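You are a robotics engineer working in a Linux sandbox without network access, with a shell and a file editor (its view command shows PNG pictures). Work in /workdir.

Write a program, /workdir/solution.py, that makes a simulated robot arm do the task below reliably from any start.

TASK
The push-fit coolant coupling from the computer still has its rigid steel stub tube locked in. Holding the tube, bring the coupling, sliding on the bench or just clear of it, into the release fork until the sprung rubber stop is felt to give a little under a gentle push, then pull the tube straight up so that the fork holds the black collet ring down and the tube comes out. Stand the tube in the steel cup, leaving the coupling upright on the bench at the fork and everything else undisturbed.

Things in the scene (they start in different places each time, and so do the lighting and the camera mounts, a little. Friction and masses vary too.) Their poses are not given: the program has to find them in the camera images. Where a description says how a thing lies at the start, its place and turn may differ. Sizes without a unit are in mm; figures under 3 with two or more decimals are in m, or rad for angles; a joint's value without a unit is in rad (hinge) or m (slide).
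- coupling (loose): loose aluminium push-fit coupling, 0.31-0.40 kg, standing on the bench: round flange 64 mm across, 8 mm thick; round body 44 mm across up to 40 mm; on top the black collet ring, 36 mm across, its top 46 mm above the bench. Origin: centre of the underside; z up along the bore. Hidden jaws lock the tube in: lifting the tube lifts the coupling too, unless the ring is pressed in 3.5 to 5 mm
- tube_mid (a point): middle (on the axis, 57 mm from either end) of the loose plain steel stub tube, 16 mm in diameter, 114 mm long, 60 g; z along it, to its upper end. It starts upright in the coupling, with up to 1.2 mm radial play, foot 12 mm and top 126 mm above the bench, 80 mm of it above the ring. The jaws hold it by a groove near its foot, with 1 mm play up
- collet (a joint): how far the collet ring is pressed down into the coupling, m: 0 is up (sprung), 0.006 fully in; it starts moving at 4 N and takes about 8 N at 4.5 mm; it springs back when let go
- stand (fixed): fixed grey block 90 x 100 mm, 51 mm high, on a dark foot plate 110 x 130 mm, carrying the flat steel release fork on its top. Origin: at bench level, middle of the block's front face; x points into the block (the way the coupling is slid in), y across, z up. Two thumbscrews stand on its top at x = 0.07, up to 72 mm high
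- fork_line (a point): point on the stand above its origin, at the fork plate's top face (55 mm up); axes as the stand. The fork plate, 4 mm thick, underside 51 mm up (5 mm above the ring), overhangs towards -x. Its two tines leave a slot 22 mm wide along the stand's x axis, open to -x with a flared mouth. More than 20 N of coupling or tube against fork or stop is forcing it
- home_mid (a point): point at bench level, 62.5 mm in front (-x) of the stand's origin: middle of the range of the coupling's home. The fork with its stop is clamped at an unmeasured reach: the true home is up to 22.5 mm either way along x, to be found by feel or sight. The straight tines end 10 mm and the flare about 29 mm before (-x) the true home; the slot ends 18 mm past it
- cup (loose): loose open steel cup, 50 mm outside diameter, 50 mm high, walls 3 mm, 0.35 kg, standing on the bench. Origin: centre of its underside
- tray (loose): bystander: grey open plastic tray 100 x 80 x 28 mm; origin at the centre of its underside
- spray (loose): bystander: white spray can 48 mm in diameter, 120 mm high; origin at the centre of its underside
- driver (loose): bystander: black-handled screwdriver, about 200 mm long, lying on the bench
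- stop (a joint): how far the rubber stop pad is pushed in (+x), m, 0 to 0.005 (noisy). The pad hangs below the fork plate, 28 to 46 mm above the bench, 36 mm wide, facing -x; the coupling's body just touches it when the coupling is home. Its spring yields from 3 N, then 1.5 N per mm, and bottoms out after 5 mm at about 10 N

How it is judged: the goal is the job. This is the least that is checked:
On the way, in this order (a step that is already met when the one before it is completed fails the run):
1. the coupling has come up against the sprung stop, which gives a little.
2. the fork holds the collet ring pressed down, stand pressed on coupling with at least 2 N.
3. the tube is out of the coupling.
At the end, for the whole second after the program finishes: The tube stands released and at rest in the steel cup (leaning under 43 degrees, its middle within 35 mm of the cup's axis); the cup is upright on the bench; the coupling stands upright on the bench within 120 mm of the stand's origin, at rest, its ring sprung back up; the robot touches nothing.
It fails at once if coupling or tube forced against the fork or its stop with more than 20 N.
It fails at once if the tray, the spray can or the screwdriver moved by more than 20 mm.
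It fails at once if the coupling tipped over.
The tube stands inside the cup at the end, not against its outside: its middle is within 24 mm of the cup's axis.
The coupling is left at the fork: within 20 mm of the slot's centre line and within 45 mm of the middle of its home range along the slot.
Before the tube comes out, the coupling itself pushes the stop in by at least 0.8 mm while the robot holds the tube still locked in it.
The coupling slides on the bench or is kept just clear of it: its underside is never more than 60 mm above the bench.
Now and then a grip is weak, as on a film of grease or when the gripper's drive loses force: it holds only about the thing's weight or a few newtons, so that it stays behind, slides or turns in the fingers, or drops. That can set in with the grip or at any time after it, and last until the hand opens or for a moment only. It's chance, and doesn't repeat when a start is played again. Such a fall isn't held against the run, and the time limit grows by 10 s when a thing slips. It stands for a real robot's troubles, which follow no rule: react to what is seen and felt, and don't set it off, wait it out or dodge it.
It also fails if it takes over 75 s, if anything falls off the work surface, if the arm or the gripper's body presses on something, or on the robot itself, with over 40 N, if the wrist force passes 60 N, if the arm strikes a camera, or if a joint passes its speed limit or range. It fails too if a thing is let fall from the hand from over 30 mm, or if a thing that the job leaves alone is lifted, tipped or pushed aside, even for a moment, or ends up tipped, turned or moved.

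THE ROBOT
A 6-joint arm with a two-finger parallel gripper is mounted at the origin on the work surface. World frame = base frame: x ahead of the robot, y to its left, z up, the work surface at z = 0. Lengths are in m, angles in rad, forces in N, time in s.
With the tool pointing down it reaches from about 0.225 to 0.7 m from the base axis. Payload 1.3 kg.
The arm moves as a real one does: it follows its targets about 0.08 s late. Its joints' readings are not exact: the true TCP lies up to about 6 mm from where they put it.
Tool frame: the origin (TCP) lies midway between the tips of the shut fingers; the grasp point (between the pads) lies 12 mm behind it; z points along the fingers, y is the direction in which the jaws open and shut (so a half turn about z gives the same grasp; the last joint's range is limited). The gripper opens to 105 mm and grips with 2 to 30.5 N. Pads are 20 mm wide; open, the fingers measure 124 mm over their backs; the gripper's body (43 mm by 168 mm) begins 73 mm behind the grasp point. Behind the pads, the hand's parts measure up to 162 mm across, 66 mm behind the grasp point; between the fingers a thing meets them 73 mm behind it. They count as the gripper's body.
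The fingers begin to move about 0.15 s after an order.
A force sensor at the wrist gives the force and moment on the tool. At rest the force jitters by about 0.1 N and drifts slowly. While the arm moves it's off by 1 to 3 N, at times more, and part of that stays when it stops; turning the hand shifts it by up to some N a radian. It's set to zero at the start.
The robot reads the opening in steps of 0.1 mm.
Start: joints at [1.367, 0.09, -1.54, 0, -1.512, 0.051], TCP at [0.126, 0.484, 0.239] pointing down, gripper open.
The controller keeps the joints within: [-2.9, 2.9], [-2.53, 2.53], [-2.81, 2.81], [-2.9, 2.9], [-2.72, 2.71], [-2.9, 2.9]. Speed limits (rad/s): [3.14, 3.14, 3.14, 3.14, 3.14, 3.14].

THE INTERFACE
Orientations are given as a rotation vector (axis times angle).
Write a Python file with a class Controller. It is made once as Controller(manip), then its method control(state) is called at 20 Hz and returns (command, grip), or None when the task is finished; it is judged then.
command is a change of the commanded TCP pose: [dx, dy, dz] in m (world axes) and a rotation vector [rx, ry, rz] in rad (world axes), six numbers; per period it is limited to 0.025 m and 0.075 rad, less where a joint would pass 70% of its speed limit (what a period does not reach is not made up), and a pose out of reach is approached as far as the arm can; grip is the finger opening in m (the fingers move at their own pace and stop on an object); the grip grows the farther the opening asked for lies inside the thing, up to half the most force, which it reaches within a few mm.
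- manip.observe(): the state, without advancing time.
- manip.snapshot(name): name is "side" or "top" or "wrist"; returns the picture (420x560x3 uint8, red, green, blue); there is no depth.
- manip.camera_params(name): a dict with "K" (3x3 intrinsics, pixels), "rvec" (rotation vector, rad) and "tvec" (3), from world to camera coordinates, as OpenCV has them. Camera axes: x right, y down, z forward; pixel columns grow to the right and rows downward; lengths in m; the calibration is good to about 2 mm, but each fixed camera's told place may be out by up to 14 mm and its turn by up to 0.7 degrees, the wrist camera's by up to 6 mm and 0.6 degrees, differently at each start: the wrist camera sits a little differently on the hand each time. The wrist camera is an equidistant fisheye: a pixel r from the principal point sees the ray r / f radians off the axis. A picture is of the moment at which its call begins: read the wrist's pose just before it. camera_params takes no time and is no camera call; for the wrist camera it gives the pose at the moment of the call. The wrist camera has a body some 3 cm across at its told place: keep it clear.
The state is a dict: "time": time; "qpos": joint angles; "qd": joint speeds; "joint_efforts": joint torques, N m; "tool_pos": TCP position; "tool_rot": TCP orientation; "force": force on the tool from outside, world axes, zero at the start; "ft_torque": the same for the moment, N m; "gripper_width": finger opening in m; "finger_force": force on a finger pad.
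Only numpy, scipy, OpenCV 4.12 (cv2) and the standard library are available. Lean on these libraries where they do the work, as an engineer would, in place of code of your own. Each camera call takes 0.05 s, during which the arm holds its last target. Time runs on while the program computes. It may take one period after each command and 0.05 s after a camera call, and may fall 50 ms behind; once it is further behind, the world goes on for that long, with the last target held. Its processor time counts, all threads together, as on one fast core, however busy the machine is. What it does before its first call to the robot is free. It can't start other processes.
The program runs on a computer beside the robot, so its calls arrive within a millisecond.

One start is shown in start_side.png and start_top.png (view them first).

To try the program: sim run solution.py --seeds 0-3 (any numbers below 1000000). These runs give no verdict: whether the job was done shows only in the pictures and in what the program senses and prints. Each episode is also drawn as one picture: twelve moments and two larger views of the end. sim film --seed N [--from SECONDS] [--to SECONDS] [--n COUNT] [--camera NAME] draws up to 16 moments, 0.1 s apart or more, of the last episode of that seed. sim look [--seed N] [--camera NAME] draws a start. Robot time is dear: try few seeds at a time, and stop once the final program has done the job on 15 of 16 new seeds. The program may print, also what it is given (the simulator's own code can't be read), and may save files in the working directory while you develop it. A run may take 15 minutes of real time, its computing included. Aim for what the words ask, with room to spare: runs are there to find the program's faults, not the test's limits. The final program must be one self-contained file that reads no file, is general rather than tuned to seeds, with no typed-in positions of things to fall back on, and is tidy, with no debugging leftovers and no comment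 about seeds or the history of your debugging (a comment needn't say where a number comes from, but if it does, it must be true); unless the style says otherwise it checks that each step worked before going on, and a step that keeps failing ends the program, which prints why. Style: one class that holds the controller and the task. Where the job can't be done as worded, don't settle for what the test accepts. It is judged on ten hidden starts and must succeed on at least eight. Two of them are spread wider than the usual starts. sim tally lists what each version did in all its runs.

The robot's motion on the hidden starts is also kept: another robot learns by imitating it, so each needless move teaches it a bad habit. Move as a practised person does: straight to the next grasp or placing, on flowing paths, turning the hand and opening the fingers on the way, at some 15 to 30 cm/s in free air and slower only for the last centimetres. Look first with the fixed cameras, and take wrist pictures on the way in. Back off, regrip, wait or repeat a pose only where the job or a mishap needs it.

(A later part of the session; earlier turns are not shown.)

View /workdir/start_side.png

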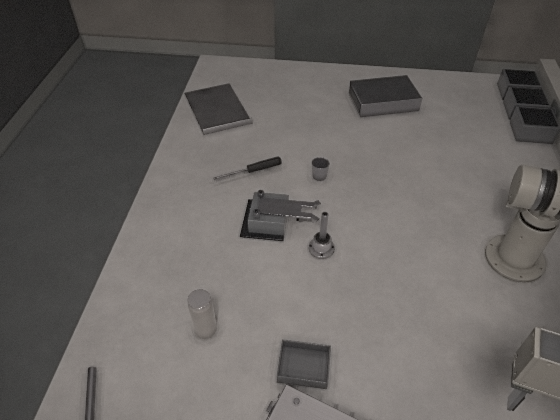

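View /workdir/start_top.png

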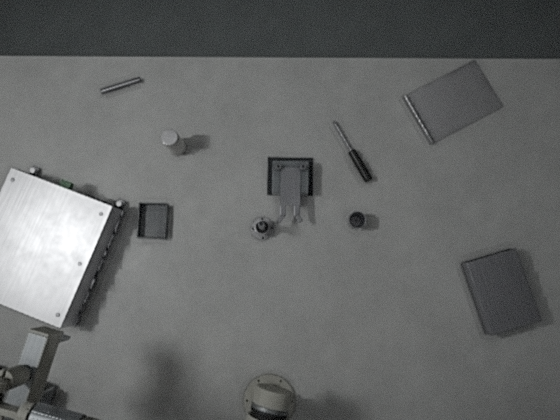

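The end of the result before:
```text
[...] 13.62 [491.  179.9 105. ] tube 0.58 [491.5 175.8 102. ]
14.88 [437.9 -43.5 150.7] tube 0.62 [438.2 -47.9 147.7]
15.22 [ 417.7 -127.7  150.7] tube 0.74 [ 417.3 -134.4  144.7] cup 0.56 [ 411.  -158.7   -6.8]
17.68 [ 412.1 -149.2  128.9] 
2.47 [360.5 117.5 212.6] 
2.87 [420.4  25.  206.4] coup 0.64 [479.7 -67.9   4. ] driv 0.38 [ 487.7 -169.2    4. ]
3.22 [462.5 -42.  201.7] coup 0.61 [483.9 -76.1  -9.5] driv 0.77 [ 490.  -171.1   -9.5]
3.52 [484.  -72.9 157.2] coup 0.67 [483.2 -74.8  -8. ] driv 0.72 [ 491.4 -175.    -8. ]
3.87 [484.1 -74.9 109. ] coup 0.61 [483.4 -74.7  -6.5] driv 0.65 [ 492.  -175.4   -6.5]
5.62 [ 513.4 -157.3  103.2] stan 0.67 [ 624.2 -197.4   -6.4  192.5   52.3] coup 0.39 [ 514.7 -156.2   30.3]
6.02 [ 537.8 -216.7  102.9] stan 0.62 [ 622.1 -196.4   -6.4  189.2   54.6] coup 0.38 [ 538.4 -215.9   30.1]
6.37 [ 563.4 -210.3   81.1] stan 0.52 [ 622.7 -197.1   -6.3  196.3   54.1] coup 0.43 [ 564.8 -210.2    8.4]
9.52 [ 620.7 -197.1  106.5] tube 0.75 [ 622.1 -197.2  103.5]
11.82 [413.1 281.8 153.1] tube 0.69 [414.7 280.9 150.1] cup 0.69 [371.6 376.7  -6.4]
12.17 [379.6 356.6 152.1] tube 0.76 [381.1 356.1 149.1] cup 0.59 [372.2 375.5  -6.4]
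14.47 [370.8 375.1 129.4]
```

```bash
cd /workdir; cp m1.png m2.png; python3 show.py 7 >/dev/null; python3 show.py 7 4.9 6.4; python3 show.py 7 8 13.8 2; python3 show.py 31 4.5 7 2
```

View /workdir/m1.png

View /workdir/m2.png

```text
4.92 403.2 -244.3 67.8 | 0.4 0.3 0.1 | F 0.0 -0.0 0.1 | T 0.01 0.01 w 35.9 0.0 work/gras
4.97 403.2 -244.3 67.8 | 0.4 0.3 0.1 | F 0.1 -0.0 0.1 | T 0.01 0.00 w 25.3 0.0 work/gras
5.03 403.2 -244.4 67.9 | 0.2 0.2 1.0 | F -0.8 0.4 0.6 | T 0.04 0.10 w 15.6 15.4 work/carr
5.08 403.3 -244.4 67.9 | 0.1 0.1 2.0 | F 0.1 0.1 0.4 | T 0.01 -0.00 w 15.6 15.2 work/carr
5.12 403.3 -244.4 67.9 | -0.1 0.0 3.0 | F 0.1 0.0 0.5 | T 0.01 -0.01 w 15.6 15.2 work/carr
5.17 402.9 -244.2 67.9 | -2.2 1.0 3.0 | F 0.3 -0.5 -0.0 | T -0.01 -0.02 w 15.6 15.2 work/carr
5.22 402.3 -243.9 67.9 | -5.8 2.5 3.0 | F 0.1 -0.0 -1.1 | T -0.03 -0.04 w 15.6 15.2 work/carr
5.28 401.8 -243.5 68.7 | -10.8 4.9 2.1 | F 2.0 -1.3 -1.0 | T -0.16 -0.31 w 15.6 15.3 work/carr
5.33 398.8 -241.9 69.1 | -14.7 7.2 1.7 | F 1.1 -0.8 -1.2 | T -0.10 -0.22 w 15.7 9.0 work/carr
5.38 394.0 -239.4 69.7 | -10.0 4.6 -0.8 | F 1.7 -1.3 -0.8 | T -0.09 -0.23 w 15.7 5.5 work/let_
5.42 388.0 -236.1 69.9 | -3.9 1.4 -2.0 | F -0.1 0.4 -0.3 | T -0.00 -0.05 w 15.7 5.2 work/let_
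5.47 384.3 -234.2 69.1 | -0.2 -0.6 0.4 | F -0.9 0.8 0.4 | T 0.04 0.09 w 15.7 5.2 work/let_
5.53 383.8 -233.9 68.4 | 0.2 -0.8 2.9 | F 0.5 0.0 0.1 | T -0.04 -0.12 w 15.7 5.2 work/let_
5.58 383.8 -233.9 68.4 | 0.2 -0.8 7.0 | F 0.3 0.0 -0.9 | T -0.03 -0.08 w 15.7 5.2 work/let_
5.62 383.5 -233.7 69.2 | 0.5 -1.0 12.1 | F 1.5 -0.7 -1.1 | T -0.11 -0.26 w 15.9 5.2 work/let_
5.67 382.1 -233.0 71.2 | 2.0 -1.8 17.7 | F -0.0 -0.1 -1.3 | T 0.01 0.02 w 20.8 0.0 work/let_
5.72 381.6 -232.7 75.7 | 2.4 -2.0 22.3 | F -0.5 0.4 -1.1 | T 0.01 0.01 w 29.9 0.0 work/let_
5.78 381.8 -233.0 82.8 | 2.2 -1.8 26.1 | F -0.8 0.1 -0.6 | T -0.00 0.00 w 40.5 0.0 work/let_
5.83 382.3 -233.3 91.7 | 1.8 -1.5 29.8 | F -1.1 -0.5 -0.2 | T -0.01 -0.00 w 46.7 0.0 work/let_
5.88 382.4 -233.4 102.0 | 1.6 -1.3 32.0 | F 0.1 0.2 0.1 | T -0.00 -0.00 w 48.8 0.0 work/let_
5.92 382.6 -233.5 113.7 | 1.5 -1.3 31.1 | F -0.2 -0.4 -1.4 | T 0.00 0.01 w 49.6 0.0 work/let_
5.97 383.0 -233.7 126.3 | 1.1 -1.1 27.7 | F -0.5 -0.6 -0.1 | T -0.00 -0.00 w 49.8 0.0 work/let_
6.03 383.5 -234.0 138.4 | 0.6 -0.8 23.1 | F 0.1 0.1 0.4 | T -0.00 -0.00 w 49.9 0.0 work/let_
6.08 383.9 -234.2 149.0 | 0.2 -0.6 18.4 | F 0.1 -0.3 -0.0 | T -0.00 0.00 w 49.9 0.0 work/let_
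6.12 384.0 -234.3 157.7 | -0.0 -0.5 13.9 | F -0.1 0.0 -0.3 | T 0.00 0.00 w 49.9 0.0 work/let_
6.17 384.1 -234.3 164.4 | -0.1 -0.4 9.0 | F -0.0 0.4 0.1 | T 0.00 0.00 w 49.9 0.0 work/let_
6.22 384.2 -234.3 169.4 | -0.1 -0.4 5.6 | F -0.4 0.3 0.5 | T -0.00 0.00 w 49.9 0.0 work/let_
6.28 384.2 -234.4 172.5 | -0.3 -0.5 4.0 | F -0.1 0.3 0.6 | T -0.00 -0.00 w 50.1 0.0 work/gras
6.38 383.9 -234.4 174.8 | -0.0 -0.6 3.5 | F -0.0 0.1 -0.3 | T 0.01 0.00 w 50.1 0.0 work/gras
8.03 385.0 -236.2 65.0 | 0.1 -0.0 1.1 | F 0.1 -0.8 0.4 | T -0.05 -0.02 w 15.6 15.3 work/carr
8.12 385.0 -236.2 65.0 | -0.2 0.1 3.0 | F -0.1 -0.1 -0.1 | T -0.01 -0.01 w 15.6 15.2 work/carr
8.22 384.0 -235.6 65.1 | -5.7 3.4 2.9 | F 0.1 -0.2 -1.2 | T -0.00 0.01 w 15.6 15.2 work/carr
8.32 379.9 -233.2 66.0 | -12.9 9.9 1.9 | F 0.1 -0.6 -3.1 | T -0.06 -0.04 w 15.6 15.2 work/carr
8.43 369.3 -225.3 66.1 | -13.7 15.8 1.9 | F 0.1 -0.5 -2.7 | T -0.14 -0.09 w 15.6 15.2 work/carr
8.53 357.4 -212.6 66.2 | -10.3 18.8 1.8 | F -0.4 -0.4 -2.3 | T -0.11 -0.01 w 15.6 15.2 work/carr
8.62 348.0 -197.3 66.2 | -6.9 20.4 1.7 | F 0.0 -0.4 -2.0 | T -0.10 0.01 w 15.6 15.2 work/carr
8.72 341.4 -180.6 66.3 | -4.1 21.2 1.7 | F 0.1 -1.0 -2.8 | T -0.09 0.01 w 15.6 15.2 work/carr
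8.82 337.0 -163.2 66.3 | -2.0 21.6 1.6 | F 0.0 -0.4 -2.8 | T -0.09 0.01 w 15.6 15.2 work/carr
8.93 334.4 -145.5 66.4 | -0.2 21.8 1.6 | F -0.6 -1.0 -3.1 | T -0.09 0.03 w 15.6 15.2 work/carr
9.03 333.2 -127.7 66.4 | 1.2 21.9 1.6 | F -0.1 -0.4 -3.2 | T -0.07 0.01 w 15.6 15.2 work/carr
9.12 333.2 -109.8 66.4 | 2.4 21.9 1.5 | F 0.1 -1.0 -3.9 | T -0.08 0.02 w 15.6 15.2 work/carr
9.22 334.1 -91.9 66.5 | 3.4 21.8 1.5 | F -0.1 -0.3 -3.7 | T -0.08 0.01 w 15.6 15.2 work/carr
9.32 335.9 -74.1 66.5 | 4.3 21.8 1.5 | F 0.4 -0.6 -3.4 | T -0.08 0.02 w 15.6 15.2 work/carr
9.43 338.4 -56.4 66.5 | 5.1 21.7 1.5 | F -0.6 -0.7 -3.5 | T -0.06 0.02 w 15.6 15.2 work/carr
9.53 340.8 -38.8 66.5 | 6.4 21.6 1.5 | F -0.3 -0.5 -3.1 | T -0.07 -0.00 w 15.6 15.2 work/carr
9.62 343.0 -21.3 66.5 | 8.6 21.6 1.5 | F -0.9 0.1 -2.2 | T -0.09 0.05 w 15.6 15.2 work/carr
9.72 346.8 -4.1 66.5 | 9.6 21.7 1.5 | F -0.3 -0.7 -3.0 | T -0.07 0.03 w 15.6 15.2 work/carr
9.82 351.4 13.1 66.4 | 10.2 21.7 1.6 | F -0.5 -0.9 -3.0 | T -0.07 0.02 w 15.6 15.2 work/carr
9.93 356.4 30.1 66.4 | 10.8 21.7 1.6 | F -0.0 -1.3 -3.4 | T -0.06 0.02 w 15.6 15.2 work/carr
10.03 361.9 47.0 66.4 | 11.4 21.7 1.6 | F -0.5 0.4 -3.7 | T -0.05 0.01 w 15.6 15.2 work/carr
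10.12 367.8 63.7 66.4 | 12.0 21.7 1.6 | F 0.1 0.1 -3.9 | T -0.05 0.01 w 15.6 15.2 work/carr
10.22 374.1 80.3 66.3 | 14.5 25.7 1.7 | F -0.3 0.6 -4.4 | T -0.03 0.01 w 15.6 15.2 work/carr
10.38 384.9 104.7 66.5 | 14.5 22.1 1.5 | F -0.9 -0.8 -4.2 | T 0.05 -0.05 w 15.6 15.2 work/carr
10.47 393.2 121.0 66.5 | 15.3 21.9 1.5 | F -0.2 -0.7 -5.3 | T 0.01 0.02 w 15.6 15.2 work/carr
10.57 402.9 137.7 66.7 | 17.6 24.5 1.3 | F -0.4 -0.4 -3.5 | T -0.02 0.02 w 15.6 15.2 work/carr
10.72 417.7 161.0 66.8 | 15.0 16.4 1.2 | F -1.4 0.7 -3.7 | T 0.19 -0.06 w 15.6 15.2 work/carr
10.82 427.3 173.4 66.6 | 15.4 13.0 1.4 | F 0.1 1.0 -4.2 | T 0.14 -0.04 w 15.6 15.2 work/carr
10.97 440.4 185.5 66.8 | 15.5 5.6 1.2 | F 0.1 0.6 -4.9 | T 0.14 -0.05 w 15.6 15.2 work/carr
11.07 450.2 190.2 66.8 | 11.6 -0.5 1.2 | F 0.5 1.0 -4.8 | T 0.14 -0.04 w 15.6 15.2 work/push
11.18 458.5 190.9 67.2 | 7.6 -2.7 0.8 | F -0.1 0.2 -4.3 | T -0.01 -0.03 w 15.6 15.2 work/push
11.28 463.2 189.1 67.3 | 7.1 -2.3 0.7 | F -0.4 -0.3 -4.1 | T -0.02 0.02 w 15.6 15.2 work/push
11.38 468.1 187.4 67.7 | 6.5 -2.0 0.3 | F -0.4 0.0 -4.8 | T -0.02 0.01 w 15.6 15.2 work/push
11.47 473.0 185.9 68.0 | 5.9 -1.9 -0.1 | F -0.3 -0.2 -4.4 | T -0.01 0.00 w 15.6 15.2 work/push
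11.57 477.6 184.4 68.2 | 5.5 -1.8 -0.2 | F -0.3 -0.3 -4.7 | T -0.02 0.01 w 15.6 15.2 work/push
11.68 481.8 182.8 68.1 | 4.6 -1.4 -0.1 | F -0.5 -0.8 -4.4 | T -0.10 0.07 w 15.6 15.2 work/push
11.78 485.6 181.5 68.0 | 3.0 -0.7 -0.0 | F -0.6 -0.8 -4.8 | T -0.11 0.05 w 15.6 15.2 work/push
11.88 488.0 180.6 68.0 | 1.8 -0.4 -0.0 | F -0.8 -0.6 -4.7 | T -0.13 0.07 w 15.6 15.2 work/push
11.97 489.5 180.2 68.1 | 1.3 -0.2 -0.1 | F -0.4 -0.6 -4.7 | T -0.15 0.09 w 15.6 15.2 work/push
12.07 490.2 179.9 68.0 | 1.5 -0.2 -0.0 | F -1.2 -0.5 -4.7 | T -0.09 0.23 w 15.6 15.2 work/push
12.18 491.1 179.6 68.0 | 1.6 -0.3 0.0 | F -1.5 -0.8 -4.8 | T -0.13 0.25 w 15.6 15.2 work/push
12.28 491.9 179.3 68.0 | 1.7 -0.3 0.0 | F -2.0 -0.5 -4.4 | T -0.04 0.44 w 15.6 15.3 work/push
12.38 492.5 179.2 67.9 | 2.1 -0.5 0.1 | F -3.9 0.1 -3.4 | T 0.02 0.77 w 15.6 15.3 work/push
12.47 493.3 178.9 67.9 | 2.2 -0.5 0.1 | F -5.1 -0.1 -2.9 | T 0.05 0.99 w 15.6 15.3 work/push
12.57 494.2 178.6 67.9 | 1.8 -0.4 0.1 | F -6.0 0.4 -2.5 | T 0.13 1.21 w 15.6 15.3 work/push
12.68 494.6 178.5 67.8 | 1.4 -0.2 0.1 | F -6.4 0.8 -2.0 | T 0.14 1.33 w 15.6 15.3 work/push
12.78 494.6 178.5 67.9 | -1.5 0.7 2.1 | F -6.3 0.6 -2.2 | T 0.15 1.29 w 15.6 15.3 work/pull
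12.88 494.2 178.5 68.1 | -3.5 1.5 3.9 | F -5.3 1.3 -4.4 | T 0.23 1.12 w 15.6 15.3 work/pull
12.97 492.2 178.9 68.9 | -1.5 1.1 5.1 | F -3.2 1.0 -6.3 | T 0.17 0.59 w 15.6 15.3 work/pull
13.07 491.8 179.0 71.3 | -1.1 1.0 4.7 | F -0.2 0.0 -11.5 | T 0.03 -0.01 w 15.6 15.2 work/pull
13.18 491.3 178.8 73.2 | -0.6 1.2 4.8 | F 1.5 -0.2 -12.4 | T -0.01 -0.28 w 15.6 15.2 work/pull
13.28 490.6 178.6 75.6 | 0.1 1.4 5.4 | F -1.5 -0.2 -4.5 | T 0.19 0.29 w 15.6 15.3 work/pull
13.38 491.6 179.6 81.8 | -0.9 0.4 5.9 | F -0.8 -1.4 -0.9 | T -0.13 0.14 w 15.6 15.2 work/pull
13.47 491.4 179.8 88.1 | -0.8 0.2 11.9 | F -0.1 -1.0 -1.6 | T -0.16 0.05 w 15.6 15.2 work/pull
13.57 491.0 179.8 98.2 | -0.3 0.2 15.8 | F -0.9 -0.2 -2.7 | T -0.00 0.08 w 15.6 15.2 work/pull
13.72 492.4 180.6 117.0 | -1.7 -0.7 12.6 | F 0.1 -0.2 -1.2 | T 0.02 -0.05 w 15.6 15.2 work/stan
4.57 483.2 -74.7 65.4 | 0.2 -0.0 0.2 | F -0.1 0.2 -0.2 | T -0.00 0.00 w 25.3 0.0 work/gras
4.67 483.2 -74.7 65.4 | 0.1 -0.1 2.4 | F -0.1 0.2 -0.2 | T 0.01 -0.01 w 15.6 15.2 work/carr
4.77 482.6 -74.7 65.4 | 2.2 -4.0 5.3 | F -0.0 0.1 -0.5 | T 0.01 -0.03 w 15.6 15.2 work/carr
4.87 481.8 -76.5 66.7 | 6.2 -10.0 9.2 | F 0.6 1.9 -4.1 | T 0.23 -0.06 w 15.6 15.2 work/carr
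4.97 484.4 -83.7 72.4 | 7.2 -11.9 13.0 | F 0.1 1.5 -4.6 | T 0.01 -0.01 w 15.6 15.2 work/carr
5.07 488.9 -92.8 82.1 | 6.8 -13.6 14.5 | F 0.2 1.0 -4.8 | T 0.04 0.02 w 15.6 15.2 work/carr
5.17 494.4 -103.8 94.4 | 3.9 -9.3 8.7 | F -0.2 -0.6 -4.7 | T -0.06 -0.01 w 15.6 15.2 work/carr
5.27 498.4 -112.1 103.0 | 3.0 -9.3 0.4 | F -0.4 -0.7 -3.3 | T -0.03 0.00 w 15.6 15.2 work/carr
5.37 500.9 -119.3 104.4 | 5.7 -16.6 -1.1 | F -0.3 0.7 -4.0 | T 0.08 0.02 w 15.6 15.2 work/carr
5.47 504.8 -131.8 103.4 | 7.4 -20.8 -0.0 | F -0.1 0.8 -3.9 | T 0.07 0.04 w 15.6 15.2 work/carr
5.57 510.6 -148.6 103.2 | 8.3 -25.1 0.2 | F -0.2 0.6 -3.6 | T -0.01 0.00 w 15.6 15.2 work/carr
5.72 518.9 -174.3 103.1 | 8.5 -22.8 0.2 | F 0.3 0.1 -3.6 | T -0.11 -0.10 w 15.6 15.2 work/carr
5.82 525.0 -192.2 103.2 | 8.4 -18.9 0.2 | F 0.2 -0.0 -4.1 | T -0.00 0.01 w 15.6 15.2 work/carr
5.92 531.7 -208.8 103.2 | 8.2 -7.7 0.2 | F -1.3 -0.7 -4.4 | T -0.11 0.01 w 15.6 15.2 work/carr
6.02 537.8 -216.7 102.9 | 11.4 1.9 -4.1 | F -0.9 -1.1 -4.0 | T -0.13 0.08 w 15.6 15.2 work/carr
6.17 546.8 -217.8 100.9 | 11.1 6.2 -12.0 | F -0.6 -0.1 -3.3 | T -0.03 0.12 w 15.6 15.2 work/carr
6.27 554.6 -214.2 92.0 | 11.6 5.3 -12.5 | F 0.2 -0.4 -4.5 | T -0.02 0.01 w 15.6 15.2 work/carr
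6.37 563.4 -210.3 81.1 | 12.9 4.0 -11.9 | F -0.3 0.4 -3.9 | T 0.00 0.04 w 15.6 15.2 work/carr
6.52 573.2 -206.8 70.1 | 9.8 2.1 -1.7 | F -0.7 0.4 -4.7 | T -0.00 0.03 w 15.6 15.2 work/carr
6.62 580.9 -205.4 67.7 | 7.2 1.7 0.7 | F -0.6 0.2 -4.0 | T 0.01 -0.04 w 15.6 15.2 work/push
6.72 587.6 -204.3 68.7 | 4.9 1.4 -0.3 | F -0.0 0.3 -4.0 | T 0.01 -0.03 w 15.6 15.2 work/push
6.82 592.1 -203.3 69.1 | 4.8 1.3 -0.7 | F 0.1 -0.2 -4.3 | T -0.01 0.01 w 15.6 15.2 work/push
6.92 596.2 -202.3 69.0 | 5.1 1.2 -0.6 | F -0.2 -0.1 -4.4 | T -0.01 0.01 w 15.6 15.2 work/push
```

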